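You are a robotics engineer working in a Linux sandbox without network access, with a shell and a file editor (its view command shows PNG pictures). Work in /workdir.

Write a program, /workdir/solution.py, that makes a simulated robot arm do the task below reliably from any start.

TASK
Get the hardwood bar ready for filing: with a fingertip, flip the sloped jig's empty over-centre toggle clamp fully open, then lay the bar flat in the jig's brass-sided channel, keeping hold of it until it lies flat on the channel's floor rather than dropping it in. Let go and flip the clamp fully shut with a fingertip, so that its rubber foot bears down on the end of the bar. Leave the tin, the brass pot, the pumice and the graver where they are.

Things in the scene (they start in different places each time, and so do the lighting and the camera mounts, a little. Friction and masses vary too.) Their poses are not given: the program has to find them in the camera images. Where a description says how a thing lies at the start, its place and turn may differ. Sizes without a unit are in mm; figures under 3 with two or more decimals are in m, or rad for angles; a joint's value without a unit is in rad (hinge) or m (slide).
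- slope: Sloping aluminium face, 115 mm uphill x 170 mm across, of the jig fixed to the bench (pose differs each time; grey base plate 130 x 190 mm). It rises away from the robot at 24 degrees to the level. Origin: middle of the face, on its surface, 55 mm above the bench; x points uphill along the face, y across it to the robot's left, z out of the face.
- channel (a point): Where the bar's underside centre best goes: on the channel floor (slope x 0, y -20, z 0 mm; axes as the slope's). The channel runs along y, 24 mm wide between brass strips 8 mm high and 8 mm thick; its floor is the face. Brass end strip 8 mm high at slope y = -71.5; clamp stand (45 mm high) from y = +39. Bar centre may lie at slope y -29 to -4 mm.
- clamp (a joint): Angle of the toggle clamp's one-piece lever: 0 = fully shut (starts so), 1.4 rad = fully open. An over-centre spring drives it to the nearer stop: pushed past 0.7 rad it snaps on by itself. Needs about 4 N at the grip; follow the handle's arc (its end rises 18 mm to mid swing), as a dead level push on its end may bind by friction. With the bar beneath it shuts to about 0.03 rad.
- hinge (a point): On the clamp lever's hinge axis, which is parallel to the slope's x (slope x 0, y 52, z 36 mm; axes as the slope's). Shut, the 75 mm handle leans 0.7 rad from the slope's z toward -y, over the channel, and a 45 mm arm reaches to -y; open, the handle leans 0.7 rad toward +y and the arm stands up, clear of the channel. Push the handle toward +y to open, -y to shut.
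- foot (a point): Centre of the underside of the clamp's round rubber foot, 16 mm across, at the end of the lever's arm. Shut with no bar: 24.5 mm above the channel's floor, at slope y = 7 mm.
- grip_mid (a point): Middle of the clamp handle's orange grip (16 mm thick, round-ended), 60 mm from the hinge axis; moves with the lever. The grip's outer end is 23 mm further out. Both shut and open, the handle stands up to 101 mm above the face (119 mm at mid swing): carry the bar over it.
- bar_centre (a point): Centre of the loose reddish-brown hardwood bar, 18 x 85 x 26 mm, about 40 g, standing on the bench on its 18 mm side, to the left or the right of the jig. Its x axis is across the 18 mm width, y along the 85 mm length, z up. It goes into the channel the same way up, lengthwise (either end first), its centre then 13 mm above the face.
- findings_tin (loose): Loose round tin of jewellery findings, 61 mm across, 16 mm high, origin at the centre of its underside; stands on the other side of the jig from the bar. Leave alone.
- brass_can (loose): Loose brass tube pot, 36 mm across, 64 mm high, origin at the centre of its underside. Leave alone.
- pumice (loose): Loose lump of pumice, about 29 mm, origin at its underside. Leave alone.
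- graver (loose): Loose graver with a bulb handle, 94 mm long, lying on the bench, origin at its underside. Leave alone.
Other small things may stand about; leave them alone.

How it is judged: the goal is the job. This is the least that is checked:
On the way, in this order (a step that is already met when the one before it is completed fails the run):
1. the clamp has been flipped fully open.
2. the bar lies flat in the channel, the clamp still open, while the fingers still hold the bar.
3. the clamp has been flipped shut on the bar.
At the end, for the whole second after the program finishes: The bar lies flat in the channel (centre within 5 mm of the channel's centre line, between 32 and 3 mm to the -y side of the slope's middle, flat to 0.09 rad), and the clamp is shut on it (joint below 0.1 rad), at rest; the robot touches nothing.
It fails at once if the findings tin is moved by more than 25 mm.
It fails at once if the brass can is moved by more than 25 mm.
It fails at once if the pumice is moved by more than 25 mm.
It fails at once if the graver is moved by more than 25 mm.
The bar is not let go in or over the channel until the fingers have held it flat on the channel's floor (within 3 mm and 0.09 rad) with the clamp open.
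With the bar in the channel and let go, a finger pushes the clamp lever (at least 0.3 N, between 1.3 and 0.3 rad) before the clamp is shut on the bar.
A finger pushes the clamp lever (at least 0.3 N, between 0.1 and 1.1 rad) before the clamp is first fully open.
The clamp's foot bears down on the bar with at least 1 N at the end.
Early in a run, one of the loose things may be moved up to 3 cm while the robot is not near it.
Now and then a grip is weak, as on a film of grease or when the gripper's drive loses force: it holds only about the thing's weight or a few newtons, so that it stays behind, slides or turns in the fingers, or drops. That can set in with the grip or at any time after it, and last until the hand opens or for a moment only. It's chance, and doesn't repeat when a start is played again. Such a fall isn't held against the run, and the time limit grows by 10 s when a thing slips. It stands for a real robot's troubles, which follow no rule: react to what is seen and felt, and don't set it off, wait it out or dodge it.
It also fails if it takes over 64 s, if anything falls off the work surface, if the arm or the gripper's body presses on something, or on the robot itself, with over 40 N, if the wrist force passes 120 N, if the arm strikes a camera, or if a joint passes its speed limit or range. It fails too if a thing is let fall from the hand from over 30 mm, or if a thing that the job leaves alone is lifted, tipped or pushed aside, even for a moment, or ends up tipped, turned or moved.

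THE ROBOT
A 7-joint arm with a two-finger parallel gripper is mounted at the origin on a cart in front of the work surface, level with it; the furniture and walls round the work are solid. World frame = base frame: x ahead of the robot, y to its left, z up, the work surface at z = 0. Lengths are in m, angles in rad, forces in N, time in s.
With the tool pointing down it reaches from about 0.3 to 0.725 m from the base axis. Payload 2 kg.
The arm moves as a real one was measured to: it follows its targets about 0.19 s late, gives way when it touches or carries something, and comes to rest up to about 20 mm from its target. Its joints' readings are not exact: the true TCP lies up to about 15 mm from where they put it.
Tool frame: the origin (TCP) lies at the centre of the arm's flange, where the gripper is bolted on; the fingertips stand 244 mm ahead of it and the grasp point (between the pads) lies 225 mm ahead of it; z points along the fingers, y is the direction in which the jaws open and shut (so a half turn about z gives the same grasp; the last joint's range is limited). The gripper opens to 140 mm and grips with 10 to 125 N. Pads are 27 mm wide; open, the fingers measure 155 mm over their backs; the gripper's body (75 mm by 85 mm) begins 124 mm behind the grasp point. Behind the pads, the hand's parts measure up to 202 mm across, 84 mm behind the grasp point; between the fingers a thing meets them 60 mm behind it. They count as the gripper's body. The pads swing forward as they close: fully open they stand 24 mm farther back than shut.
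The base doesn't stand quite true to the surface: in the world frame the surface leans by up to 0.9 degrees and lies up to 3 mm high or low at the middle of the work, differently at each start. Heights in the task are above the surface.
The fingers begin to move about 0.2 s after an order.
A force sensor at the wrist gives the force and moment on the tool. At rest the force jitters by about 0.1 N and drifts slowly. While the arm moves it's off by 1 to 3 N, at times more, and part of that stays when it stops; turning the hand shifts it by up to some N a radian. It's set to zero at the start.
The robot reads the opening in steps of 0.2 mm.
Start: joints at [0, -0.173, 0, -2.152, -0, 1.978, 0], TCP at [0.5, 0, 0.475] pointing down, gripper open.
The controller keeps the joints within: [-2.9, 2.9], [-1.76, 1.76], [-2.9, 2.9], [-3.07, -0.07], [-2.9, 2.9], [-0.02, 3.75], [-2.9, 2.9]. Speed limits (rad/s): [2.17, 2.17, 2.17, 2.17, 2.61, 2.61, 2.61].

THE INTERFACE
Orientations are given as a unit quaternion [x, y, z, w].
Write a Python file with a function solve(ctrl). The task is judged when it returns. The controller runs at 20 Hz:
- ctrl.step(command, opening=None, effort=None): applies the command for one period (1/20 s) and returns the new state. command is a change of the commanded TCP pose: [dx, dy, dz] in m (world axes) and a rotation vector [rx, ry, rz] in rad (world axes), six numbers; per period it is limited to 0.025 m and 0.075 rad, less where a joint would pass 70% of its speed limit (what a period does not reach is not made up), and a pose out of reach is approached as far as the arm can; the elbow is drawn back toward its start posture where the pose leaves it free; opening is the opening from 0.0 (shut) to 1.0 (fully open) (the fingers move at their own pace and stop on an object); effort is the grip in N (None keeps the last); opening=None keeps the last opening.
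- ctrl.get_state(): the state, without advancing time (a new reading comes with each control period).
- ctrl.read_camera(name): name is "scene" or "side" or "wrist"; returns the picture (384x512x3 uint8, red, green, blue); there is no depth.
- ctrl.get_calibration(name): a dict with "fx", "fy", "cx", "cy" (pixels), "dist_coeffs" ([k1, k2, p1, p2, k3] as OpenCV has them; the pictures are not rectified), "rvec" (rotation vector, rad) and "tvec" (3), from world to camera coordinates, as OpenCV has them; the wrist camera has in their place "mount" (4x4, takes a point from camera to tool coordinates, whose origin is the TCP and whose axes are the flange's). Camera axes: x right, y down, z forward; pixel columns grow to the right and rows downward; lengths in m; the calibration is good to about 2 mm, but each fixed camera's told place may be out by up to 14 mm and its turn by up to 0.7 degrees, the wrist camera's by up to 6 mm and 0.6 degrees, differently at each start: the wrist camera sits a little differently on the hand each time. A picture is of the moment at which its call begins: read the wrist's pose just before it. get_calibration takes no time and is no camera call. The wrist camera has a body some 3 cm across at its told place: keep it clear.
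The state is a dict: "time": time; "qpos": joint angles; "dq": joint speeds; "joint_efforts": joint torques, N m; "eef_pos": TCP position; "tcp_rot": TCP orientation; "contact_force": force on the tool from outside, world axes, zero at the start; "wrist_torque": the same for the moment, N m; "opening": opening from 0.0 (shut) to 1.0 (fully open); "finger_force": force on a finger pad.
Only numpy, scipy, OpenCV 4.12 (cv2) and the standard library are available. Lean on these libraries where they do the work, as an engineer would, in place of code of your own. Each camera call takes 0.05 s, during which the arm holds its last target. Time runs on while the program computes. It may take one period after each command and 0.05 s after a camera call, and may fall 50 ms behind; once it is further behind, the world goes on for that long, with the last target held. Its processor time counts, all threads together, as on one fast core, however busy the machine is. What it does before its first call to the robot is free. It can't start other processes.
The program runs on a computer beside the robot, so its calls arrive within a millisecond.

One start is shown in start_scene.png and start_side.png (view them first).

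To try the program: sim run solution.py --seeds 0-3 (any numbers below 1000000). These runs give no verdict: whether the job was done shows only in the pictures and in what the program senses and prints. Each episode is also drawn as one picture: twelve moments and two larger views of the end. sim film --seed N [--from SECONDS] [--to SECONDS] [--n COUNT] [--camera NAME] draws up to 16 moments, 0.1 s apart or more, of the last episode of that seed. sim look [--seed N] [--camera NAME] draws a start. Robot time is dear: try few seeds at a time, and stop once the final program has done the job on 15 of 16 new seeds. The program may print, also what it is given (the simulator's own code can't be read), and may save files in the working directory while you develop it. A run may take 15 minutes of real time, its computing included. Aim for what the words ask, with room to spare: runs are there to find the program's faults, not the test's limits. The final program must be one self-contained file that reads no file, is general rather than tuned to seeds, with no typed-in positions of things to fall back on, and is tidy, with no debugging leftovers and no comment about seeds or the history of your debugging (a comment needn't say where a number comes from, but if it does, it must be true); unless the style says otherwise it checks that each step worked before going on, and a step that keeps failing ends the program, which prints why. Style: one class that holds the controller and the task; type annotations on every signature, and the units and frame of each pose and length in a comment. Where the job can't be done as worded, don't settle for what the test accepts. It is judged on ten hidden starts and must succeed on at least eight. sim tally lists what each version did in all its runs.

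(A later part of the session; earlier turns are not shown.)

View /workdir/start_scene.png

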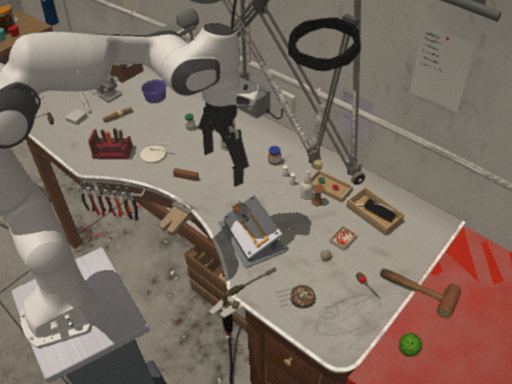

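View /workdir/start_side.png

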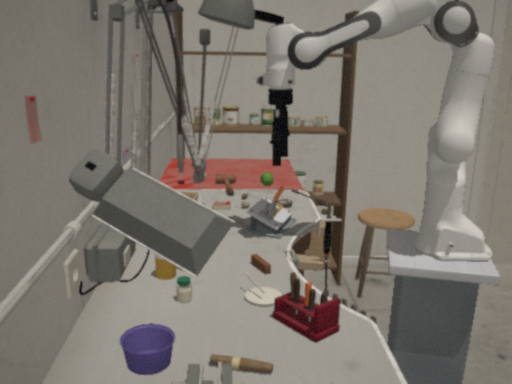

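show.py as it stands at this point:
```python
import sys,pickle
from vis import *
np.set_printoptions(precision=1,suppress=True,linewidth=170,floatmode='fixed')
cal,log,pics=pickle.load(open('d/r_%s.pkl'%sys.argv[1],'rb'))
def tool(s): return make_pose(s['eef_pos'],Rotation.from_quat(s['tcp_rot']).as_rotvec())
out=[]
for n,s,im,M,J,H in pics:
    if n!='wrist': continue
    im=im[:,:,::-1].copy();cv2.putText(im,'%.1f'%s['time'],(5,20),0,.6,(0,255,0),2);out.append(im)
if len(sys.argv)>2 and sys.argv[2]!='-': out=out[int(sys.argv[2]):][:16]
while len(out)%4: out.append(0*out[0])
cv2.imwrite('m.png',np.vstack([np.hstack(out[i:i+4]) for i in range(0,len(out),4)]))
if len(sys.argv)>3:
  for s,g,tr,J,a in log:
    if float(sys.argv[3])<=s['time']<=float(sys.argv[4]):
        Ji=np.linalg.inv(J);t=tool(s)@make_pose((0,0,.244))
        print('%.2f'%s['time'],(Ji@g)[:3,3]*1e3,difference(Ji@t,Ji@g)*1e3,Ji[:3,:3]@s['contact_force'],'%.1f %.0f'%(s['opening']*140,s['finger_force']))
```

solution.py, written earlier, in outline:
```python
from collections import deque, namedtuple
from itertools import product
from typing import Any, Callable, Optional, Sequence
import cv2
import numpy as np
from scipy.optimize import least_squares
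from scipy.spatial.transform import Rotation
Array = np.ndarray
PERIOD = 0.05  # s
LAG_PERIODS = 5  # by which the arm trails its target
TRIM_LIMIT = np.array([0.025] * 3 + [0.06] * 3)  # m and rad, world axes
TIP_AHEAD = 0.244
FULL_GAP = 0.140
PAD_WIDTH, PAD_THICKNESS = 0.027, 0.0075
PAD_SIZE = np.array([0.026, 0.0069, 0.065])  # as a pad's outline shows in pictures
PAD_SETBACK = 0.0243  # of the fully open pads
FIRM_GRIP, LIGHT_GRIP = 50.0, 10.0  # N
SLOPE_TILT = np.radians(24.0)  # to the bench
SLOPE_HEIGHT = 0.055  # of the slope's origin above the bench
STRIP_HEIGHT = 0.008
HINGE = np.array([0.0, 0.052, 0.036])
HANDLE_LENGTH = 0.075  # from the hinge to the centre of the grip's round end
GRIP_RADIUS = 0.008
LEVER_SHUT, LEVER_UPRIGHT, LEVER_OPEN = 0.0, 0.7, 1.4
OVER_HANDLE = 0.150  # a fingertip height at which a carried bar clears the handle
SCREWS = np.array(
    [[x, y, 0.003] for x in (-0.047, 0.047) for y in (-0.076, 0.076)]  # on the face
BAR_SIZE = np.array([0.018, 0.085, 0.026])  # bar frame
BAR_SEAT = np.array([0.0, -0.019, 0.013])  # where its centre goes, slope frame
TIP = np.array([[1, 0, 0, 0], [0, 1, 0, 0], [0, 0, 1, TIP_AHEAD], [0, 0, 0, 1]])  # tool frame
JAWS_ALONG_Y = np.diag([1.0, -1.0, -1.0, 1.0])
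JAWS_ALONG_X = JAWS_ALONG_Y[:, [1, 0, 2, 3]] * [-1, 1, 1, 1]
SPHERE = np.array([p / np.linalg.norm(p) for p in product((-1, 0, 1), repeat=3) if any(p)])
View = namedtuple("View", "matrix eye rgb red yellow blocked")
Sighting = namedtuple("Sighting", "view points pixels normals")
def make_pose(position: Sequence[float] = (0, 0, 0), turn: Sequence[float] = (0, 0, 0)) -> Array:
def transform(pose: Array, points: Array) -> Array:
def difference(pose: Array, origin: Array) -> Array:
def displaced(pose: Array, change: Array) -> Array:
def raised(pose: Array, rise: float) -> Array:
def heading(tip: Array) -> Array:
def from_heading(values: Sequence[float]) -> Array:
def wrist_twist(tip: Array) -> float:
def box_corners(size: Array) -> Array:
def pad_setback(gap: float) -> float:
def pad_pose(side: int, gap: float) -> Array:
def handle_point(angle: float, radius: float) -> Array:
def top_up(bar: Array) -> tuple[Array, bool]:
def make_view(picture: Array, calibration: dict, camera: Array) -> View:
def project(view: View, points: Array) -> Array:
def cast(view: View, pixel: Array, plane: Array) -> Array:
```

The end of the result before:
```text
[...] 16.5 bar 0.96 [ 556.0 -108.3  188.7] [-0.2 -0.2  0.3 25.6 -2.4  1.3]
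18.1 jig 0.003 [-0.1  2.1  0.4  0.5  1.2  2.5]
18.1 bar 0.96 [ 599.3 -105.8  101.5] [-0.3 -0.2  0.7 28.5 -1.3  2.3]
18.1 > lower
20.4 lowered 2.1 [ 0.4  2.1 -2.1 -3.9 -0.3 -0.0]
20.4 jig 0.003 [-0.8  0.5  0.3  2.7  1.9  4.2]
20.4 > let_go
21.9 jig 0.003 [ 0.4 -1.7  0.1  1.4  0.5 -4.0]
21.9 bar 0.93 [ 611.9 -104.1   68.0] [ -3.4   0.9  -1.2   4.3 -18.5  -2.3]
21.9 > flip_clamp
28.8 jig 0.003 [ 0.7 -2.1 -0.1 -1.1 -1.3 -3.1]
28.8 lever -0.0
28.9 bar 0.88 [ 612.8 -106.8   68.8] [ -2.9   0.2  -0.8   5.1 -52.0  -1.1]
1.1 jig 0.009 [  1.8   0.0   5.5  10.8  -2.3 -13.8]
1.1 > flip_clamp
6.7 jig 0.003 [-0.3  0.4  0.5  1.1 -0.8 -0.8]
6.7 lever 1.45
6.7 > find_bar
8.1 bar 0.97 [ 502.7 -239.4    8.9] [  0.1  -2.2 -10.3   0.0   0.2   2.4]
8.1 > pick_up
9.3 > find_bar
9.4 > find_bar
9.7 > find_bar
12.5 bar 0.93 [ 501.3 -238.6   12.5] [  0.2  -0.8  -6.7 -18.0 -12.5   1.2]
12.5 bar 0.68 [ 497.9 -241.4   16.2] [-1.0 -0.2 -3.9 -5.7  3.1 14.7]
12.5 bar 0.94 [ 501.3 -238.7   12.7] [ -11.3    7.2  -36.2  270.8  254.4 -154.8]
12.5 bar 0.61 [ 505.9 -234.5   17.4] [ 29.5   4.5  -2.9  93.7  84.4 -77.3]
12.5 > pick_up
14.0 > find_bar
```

```bash
cd /workdir; python3 show.py 9259 - 8.6 10.2; sim film --seed 2 --from 8.5 --to 10 --n 6 --camera scene
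```

View /workdir/pics/film_12_2.png

View /workdir/m.png

```text
8.60 [ -11.2 -247.4  100.4] [ 2.3 -3.3 33.8  2.6  8.8 13.0] [-0.0 -0.6  0.2] 80.3 0
8.65 [ -11.9 -246.7   96.6] [ 2.2 -2.6 30.8  2.7 11.5 12.0] [ 0.2 -0.8  0.4] 67.7 0
8.70 [ -12.2 -246.5   95.2] [ 1.6 -1.7 24.8  2.4 13.9 11.4] [-0.1 -0.6 -0.2] 55.2 0
8.75 [ -12.6 -246.5   94.3] [ 1.0 -0.8 18.4  2.0 16.4 10.9] [ 0.1 -0.4 -1.2] 46.5 0
8.80 [ -13.8 -246.6   91.6] [ 1.0 -0.1 14.4  1.5 19.1 10.6] [ 0.4 -0.7 -0.4] 46.1 0
8.85 [ -15.6 -246.7   87.5] [ 1.7  0.2 13.2  1.0 21.5 10.1] [-0.5 -0.3 -0.2] 46.1 0
8.90 [ -18.0 -246.8   82.1] [ 3.3  0.3 14.3  0.6 22.7  9.5] [-0.0 -0.1 -0.6] 46.1 0
8.95 [ -20.9 -246.9   75.7] [ 5.7  0.2 17.0  0.2 22.2  8.7] [-0.5 -0.4 -0.3] 46.1 0
9.00 [ -24.1 -247.0   68.7] [ 8.5 -0.0 20.7 -0.3 20.3  7.6] [-0.2 -0.6  0.8] 46.1 0
9.05 [ -27.5 -247.2   61.1] [11.1 -0.3 24.6 -0.8 17.6  6.1] [ 0.4 -0.9  0.9] 46.1 0
9.10 [ -31.0 -247.3   53.3] [13.2 -0.6 28.0 -1.4 14.8  4.4] [ 0.3 -0.6  1.1] 46.1 0
9.15 [ -34.5 -247.4   45.4] [14.7 -0.7 30.6 -2.0 12.3  2.8] [ 0.6 -1.4  0.4] 46.1 0
9.20 [ -37.9 -247.6   37.8] [15.4 -0.8 32.0 -2.6 10.3  1.2] [-0.1 -0.3 -0.0] 46.1 0
9.25 [ -41.1 -247.7   30.8] [15.3 -0.8 32.2 -3.1  9.0 -0.3] [ 0.2 -0.2  0.4] 46.1 0
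9.30 [ -43.9 -247.8   24.4] [14.5 -0.7 31.1 -3.6  8.2 -1.5] [ 0.1 -0.8  0.4] 46.1 0
9.35 [ -46.4 -247.9   19.0] [13.8 -0.9 29.7 -4.8  7.6 -1.6] [15.9  5.8 74.4] 46.1 41
9.40 [ -32.0 -248.8   50.0] [-0.3  0.6 -0.5  0.9 -0.8 -1.8] [ 2.2 -0.5 18.9] 46.1 8
9.45 [ -31.6 -248.2   50.8] [-0.6 -0.3 -1.2 -0.1 -1.2 -1.0] [ 3.0  1.7 18.7] 46.1 9
9.50 [ -30.0 -248.2   54.3] [-1.7 -0.3 -4.4  0.2 -2.3 -1.1] [-1.0  0.1  8.6] 46.1 4
9.55 [ -27.6 -248.1   59.8] [-4.0 -0.5 -9.7  0.3 -2.7 -1.4] [-1.5 -0.2  5.3] 46.1 2
9.60 [ -24.4 -247.9   67.0] [ -7.1  -0.6 -16.7   0.4  -3.0  -1.6] [-1.5 -0.5  3.3] 46.1 1
9.65 [ -20.6 -247.8   75.3] [-10.5  -0.7 -24.7   0.6  -3.6  -1.7] [-1.2 -1.0  0.4] 46.1 0
9.70 [ -30.5 -248.5   51.9] [ 1.0 -0.1 -0.4 -0.0 -2.3  0.2] [-0.7 -0.9 -0.8] 46.1 0
9.75 [ -28.9 -248.4   55.4] [ 1.8 -0.0 -2.0  0.4 -4.0  0.5] [-0.0 -0.7  0.8] 46.1 0
9.80 [ -26.5 -248.3   60.9] [ 1.4 -0.1 -6.3  0.3 -7.5  0.9] [ 1.1 -0.8  1.3] 46.1 0
9.85 [ -23.4 -248.2   67.9] [ -1.6  -0.2 -13.3   0.6  -7.7   0.8] [-1.2 -0.6 -0.3] 46.1 0
9.90 [ -19.7 -248.0   76.1] [ -5.3  -0.3 -21.6   0.8  -7.9   0.6] [-0.4 -0.6 -0.1] 46.1 0
9.95 [ -15.6 -247.9   85.2] [ -9.0  -0.6 -30.4   0.8  -8.6   0.4] [-1.1 -0.6 -0.9] 46.1 0
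10.00 [ -11.2 -247.7   94.9] [-12.4  -0.7 -38.6   1.3  -8.6   0.1] [-1.2 -0.7 -0.9] 46.1 0
10.05 [  -6.8 -247.5  104.7] [-15.3  -0.6 -45.2   2.4  -7.3  -0.4] [-0.9 -0.5 -1.1] 46.1 0
10.10 [  -2.5 -247.3  114.3] [-17.1  -0.4 -49.5   3.9  -6.0  -1.1] [-0.9 -0.9 -2.1] 46.1 0
10.15 [   1.6 -247.2  123.4] [-17.5  -0.1 -51.4   5.6  -5.3  -1.8] [-1.4 -0.8 -1.5] 46.1 0
10.20 [   5.3 -247.0  131.7] [-16.6   0.3 -50.7   7.3  -5.5  -2.6] [-0.8 -1.2 -0.9] 46.1 0
picture: /workdir/pics/part_0_2.png
```

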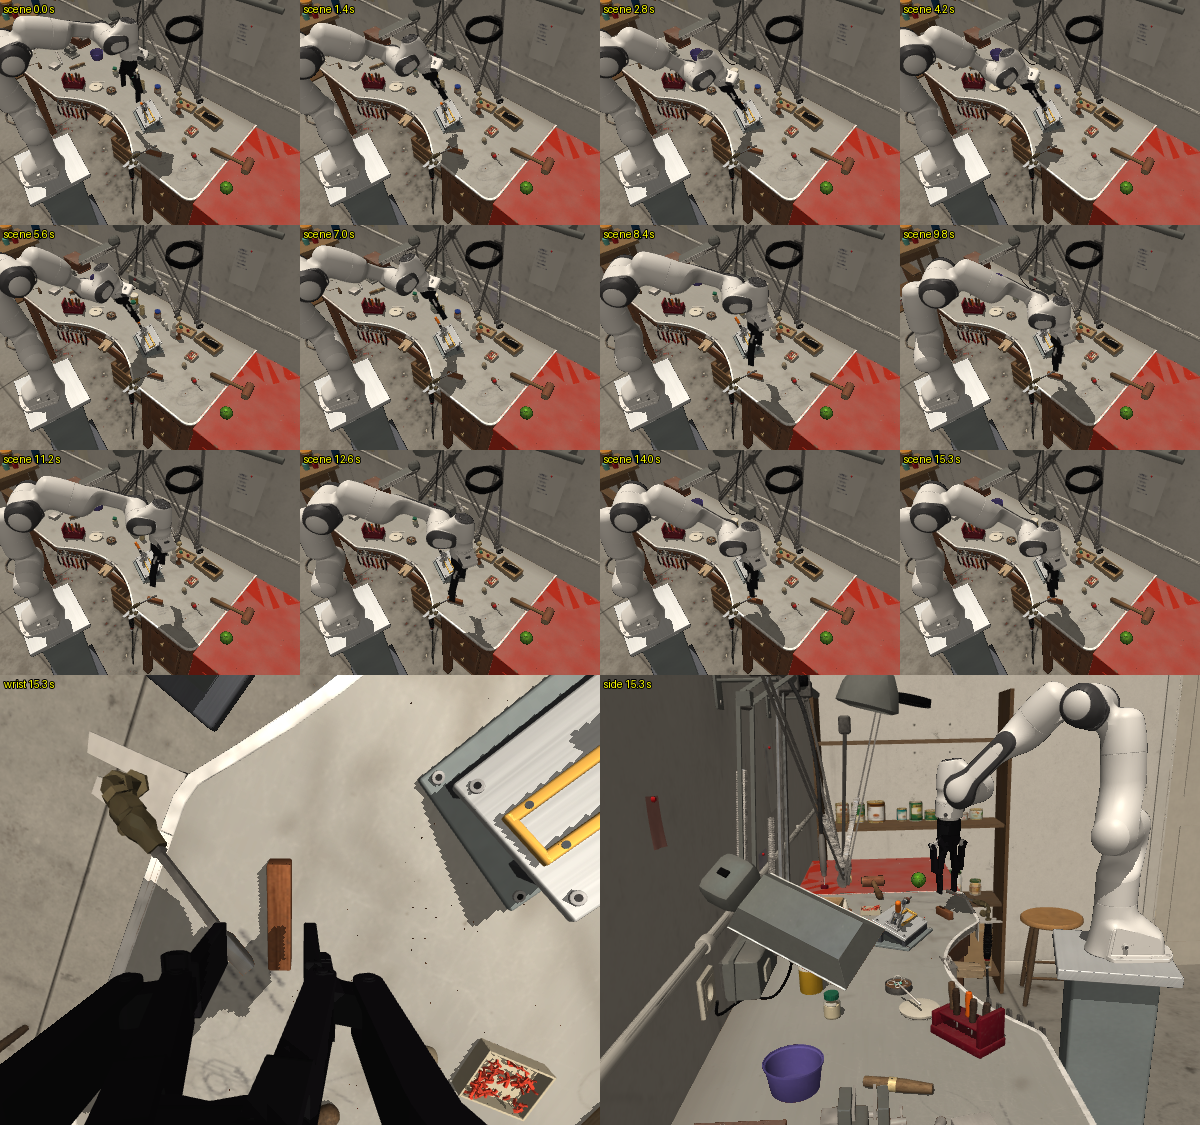

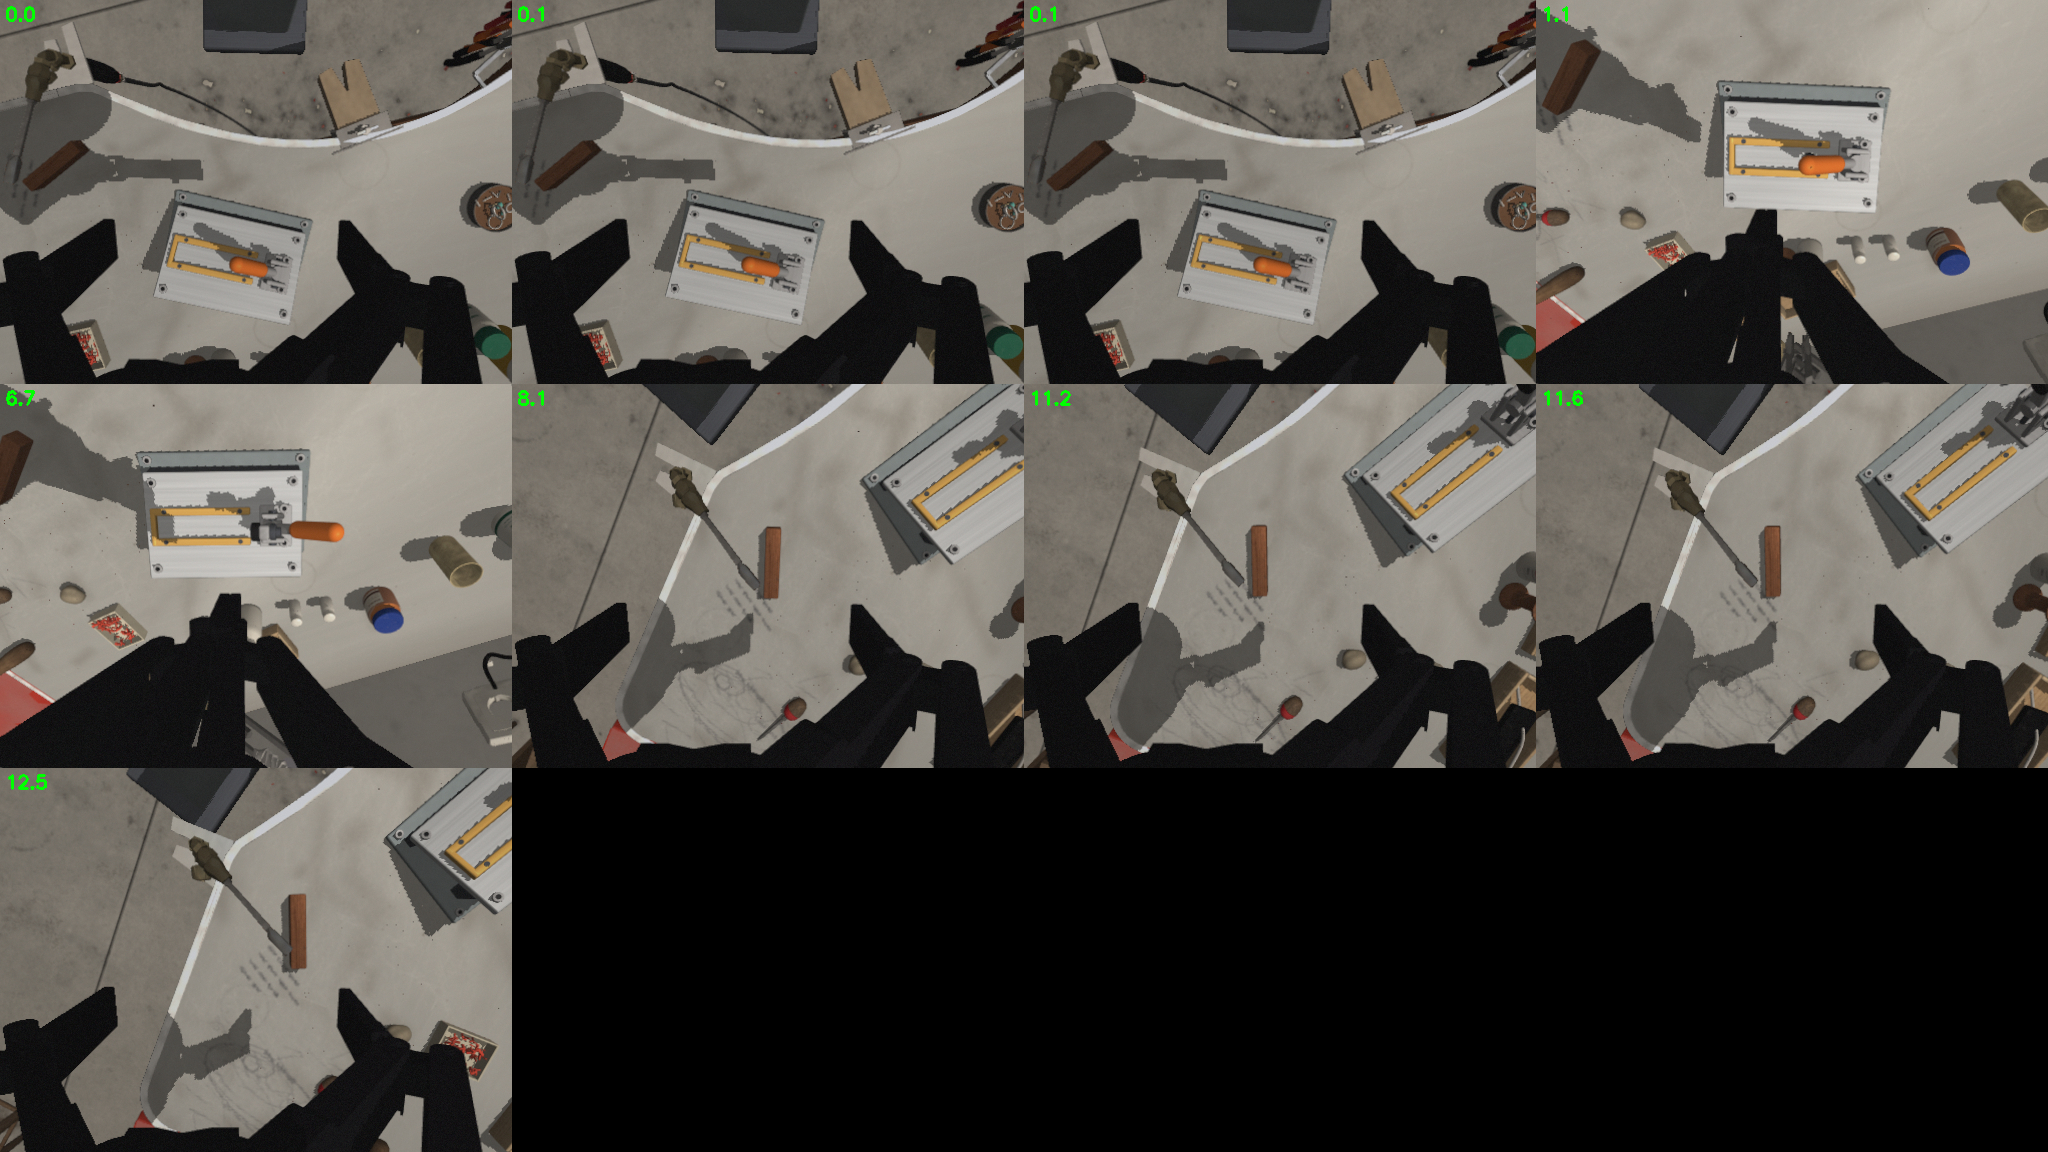

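```bash
cd /workdir; cat > st.py <<'E'
from solution import *
def find_obstacles(views, floor, around):
    """Points (m, world) on the edges of things that stand above the height floor (m, world).

    Level planes are swept through the scene: an edge lies where the views agree on it.
    """
    details = []
    for view in views:
        grey = cv2.log(view.rgb.mean(axis=2) + 15)
        details.append(cv2.GaussianBlur(grey, (0, 0), 1.0) - cv2.GaussianBlur(grey, (0, 0), 3.0))
    size = details[0].shape[::-1]
    energy = cv2.blur(abs(details[0]), (7, 7))
    hidden = [cv2.dilate(view.blocked, np.ones((11, 11))) for view in views]
    heights = floor + np.arange(-0.02, 0.17, 0.005)
    costs = []
    for height in heights:
        maps = [np.c_[v.matrix[:, :2], v.matrix[:, 2] * height + v.matrix[:, 3]] for v in views]
        total, count = np.zeros_like(energy), np.full_like(energy, 1e-3)
        for detail, mask, plane in zip(details[1:], hidden[1:], maps[1:]):
            warp = maps[0] @ np.linalg.inv(plane)
            seen = cv2.warpPerspective(1 - mask, warp, size, flags=cv2.INTER_NEAREST)
            total += seen * cv2.blur(cv2.absdiff(cv2.warpPerspective(detail, warp, size), details[0]), (7, 7))
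            count += seen
        costs.append(((total + 1e-3) / count)[::2, ::2])
    costs = np.array(costs) / (energy[::2, ::2] + 0.005)
    best = costs.argmin(axis=0)
    rival = np.where(abs(heights[:, None, None] - heights[best]) > 0.025, costs, np.inf).min(axis=0)
    least = costs.min(axis=0)
    good = (energy[::2, ::2] > 0.02) & (least < 0.6) & (least < 0.7 * rival) & (hidden[0][::2, ::2] == 0) & (best<len(heights)-1)
    return good, heights[best], least
if __name__=='__main__':
    import pickle,time,sys
    cal,log,pics=pickle.load(open('d/r_9259.pkl','rb'))
    def tool(s): return make_pose(s['eef_pos'],Rotation.from_quat(s['tcp_rot']).as_rotvec())
    V=[]
    for n,s,im,M,J,H in pics:
        if n=='wrist' and s['time']>8:
            v=make_view(im,cal['wrist'],tool(s)@M);block_hand(v,tool(s),s['opening']*.14);V.append(v)
    out=[]
    for vs in ([V[3],V[2]],[V[2],V[3]],[V[3],V[2],V[0]],[V[0],V[3],V[2]]):
        t=time.time();g,h,l=find_obstacles(vs,0,None);print(time.time()-t)
        im=cv2.resize(np.clip(vs[0].rgb[:,:,::-1],0,255).astype(np.uint8),None,fx=1.75,fy=1.75)
        cm=cv2.applyColorMap(np.clip(h/.15*255,0,255).astype(np.uint8),cv2.COLORMAP_JET)
        for r,c in zip(*np.nonzero(g)): cv2.circle(im,(int(c*3.5),int(r*3.5)),1,cm[r,c].tolist(),-1)
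        out.append(im)
    cv2.imwrite('m.png',np.vstack([np.hstack(out[:2]),np.hstack(out[2:])]))
E
OMP_NUM_THREADS=1 python3 st.py
```

View /workdir/m.png

```text
0.5348374843597412
0.24680566787719727
0.35975074768066406
0.43257951736450195
```

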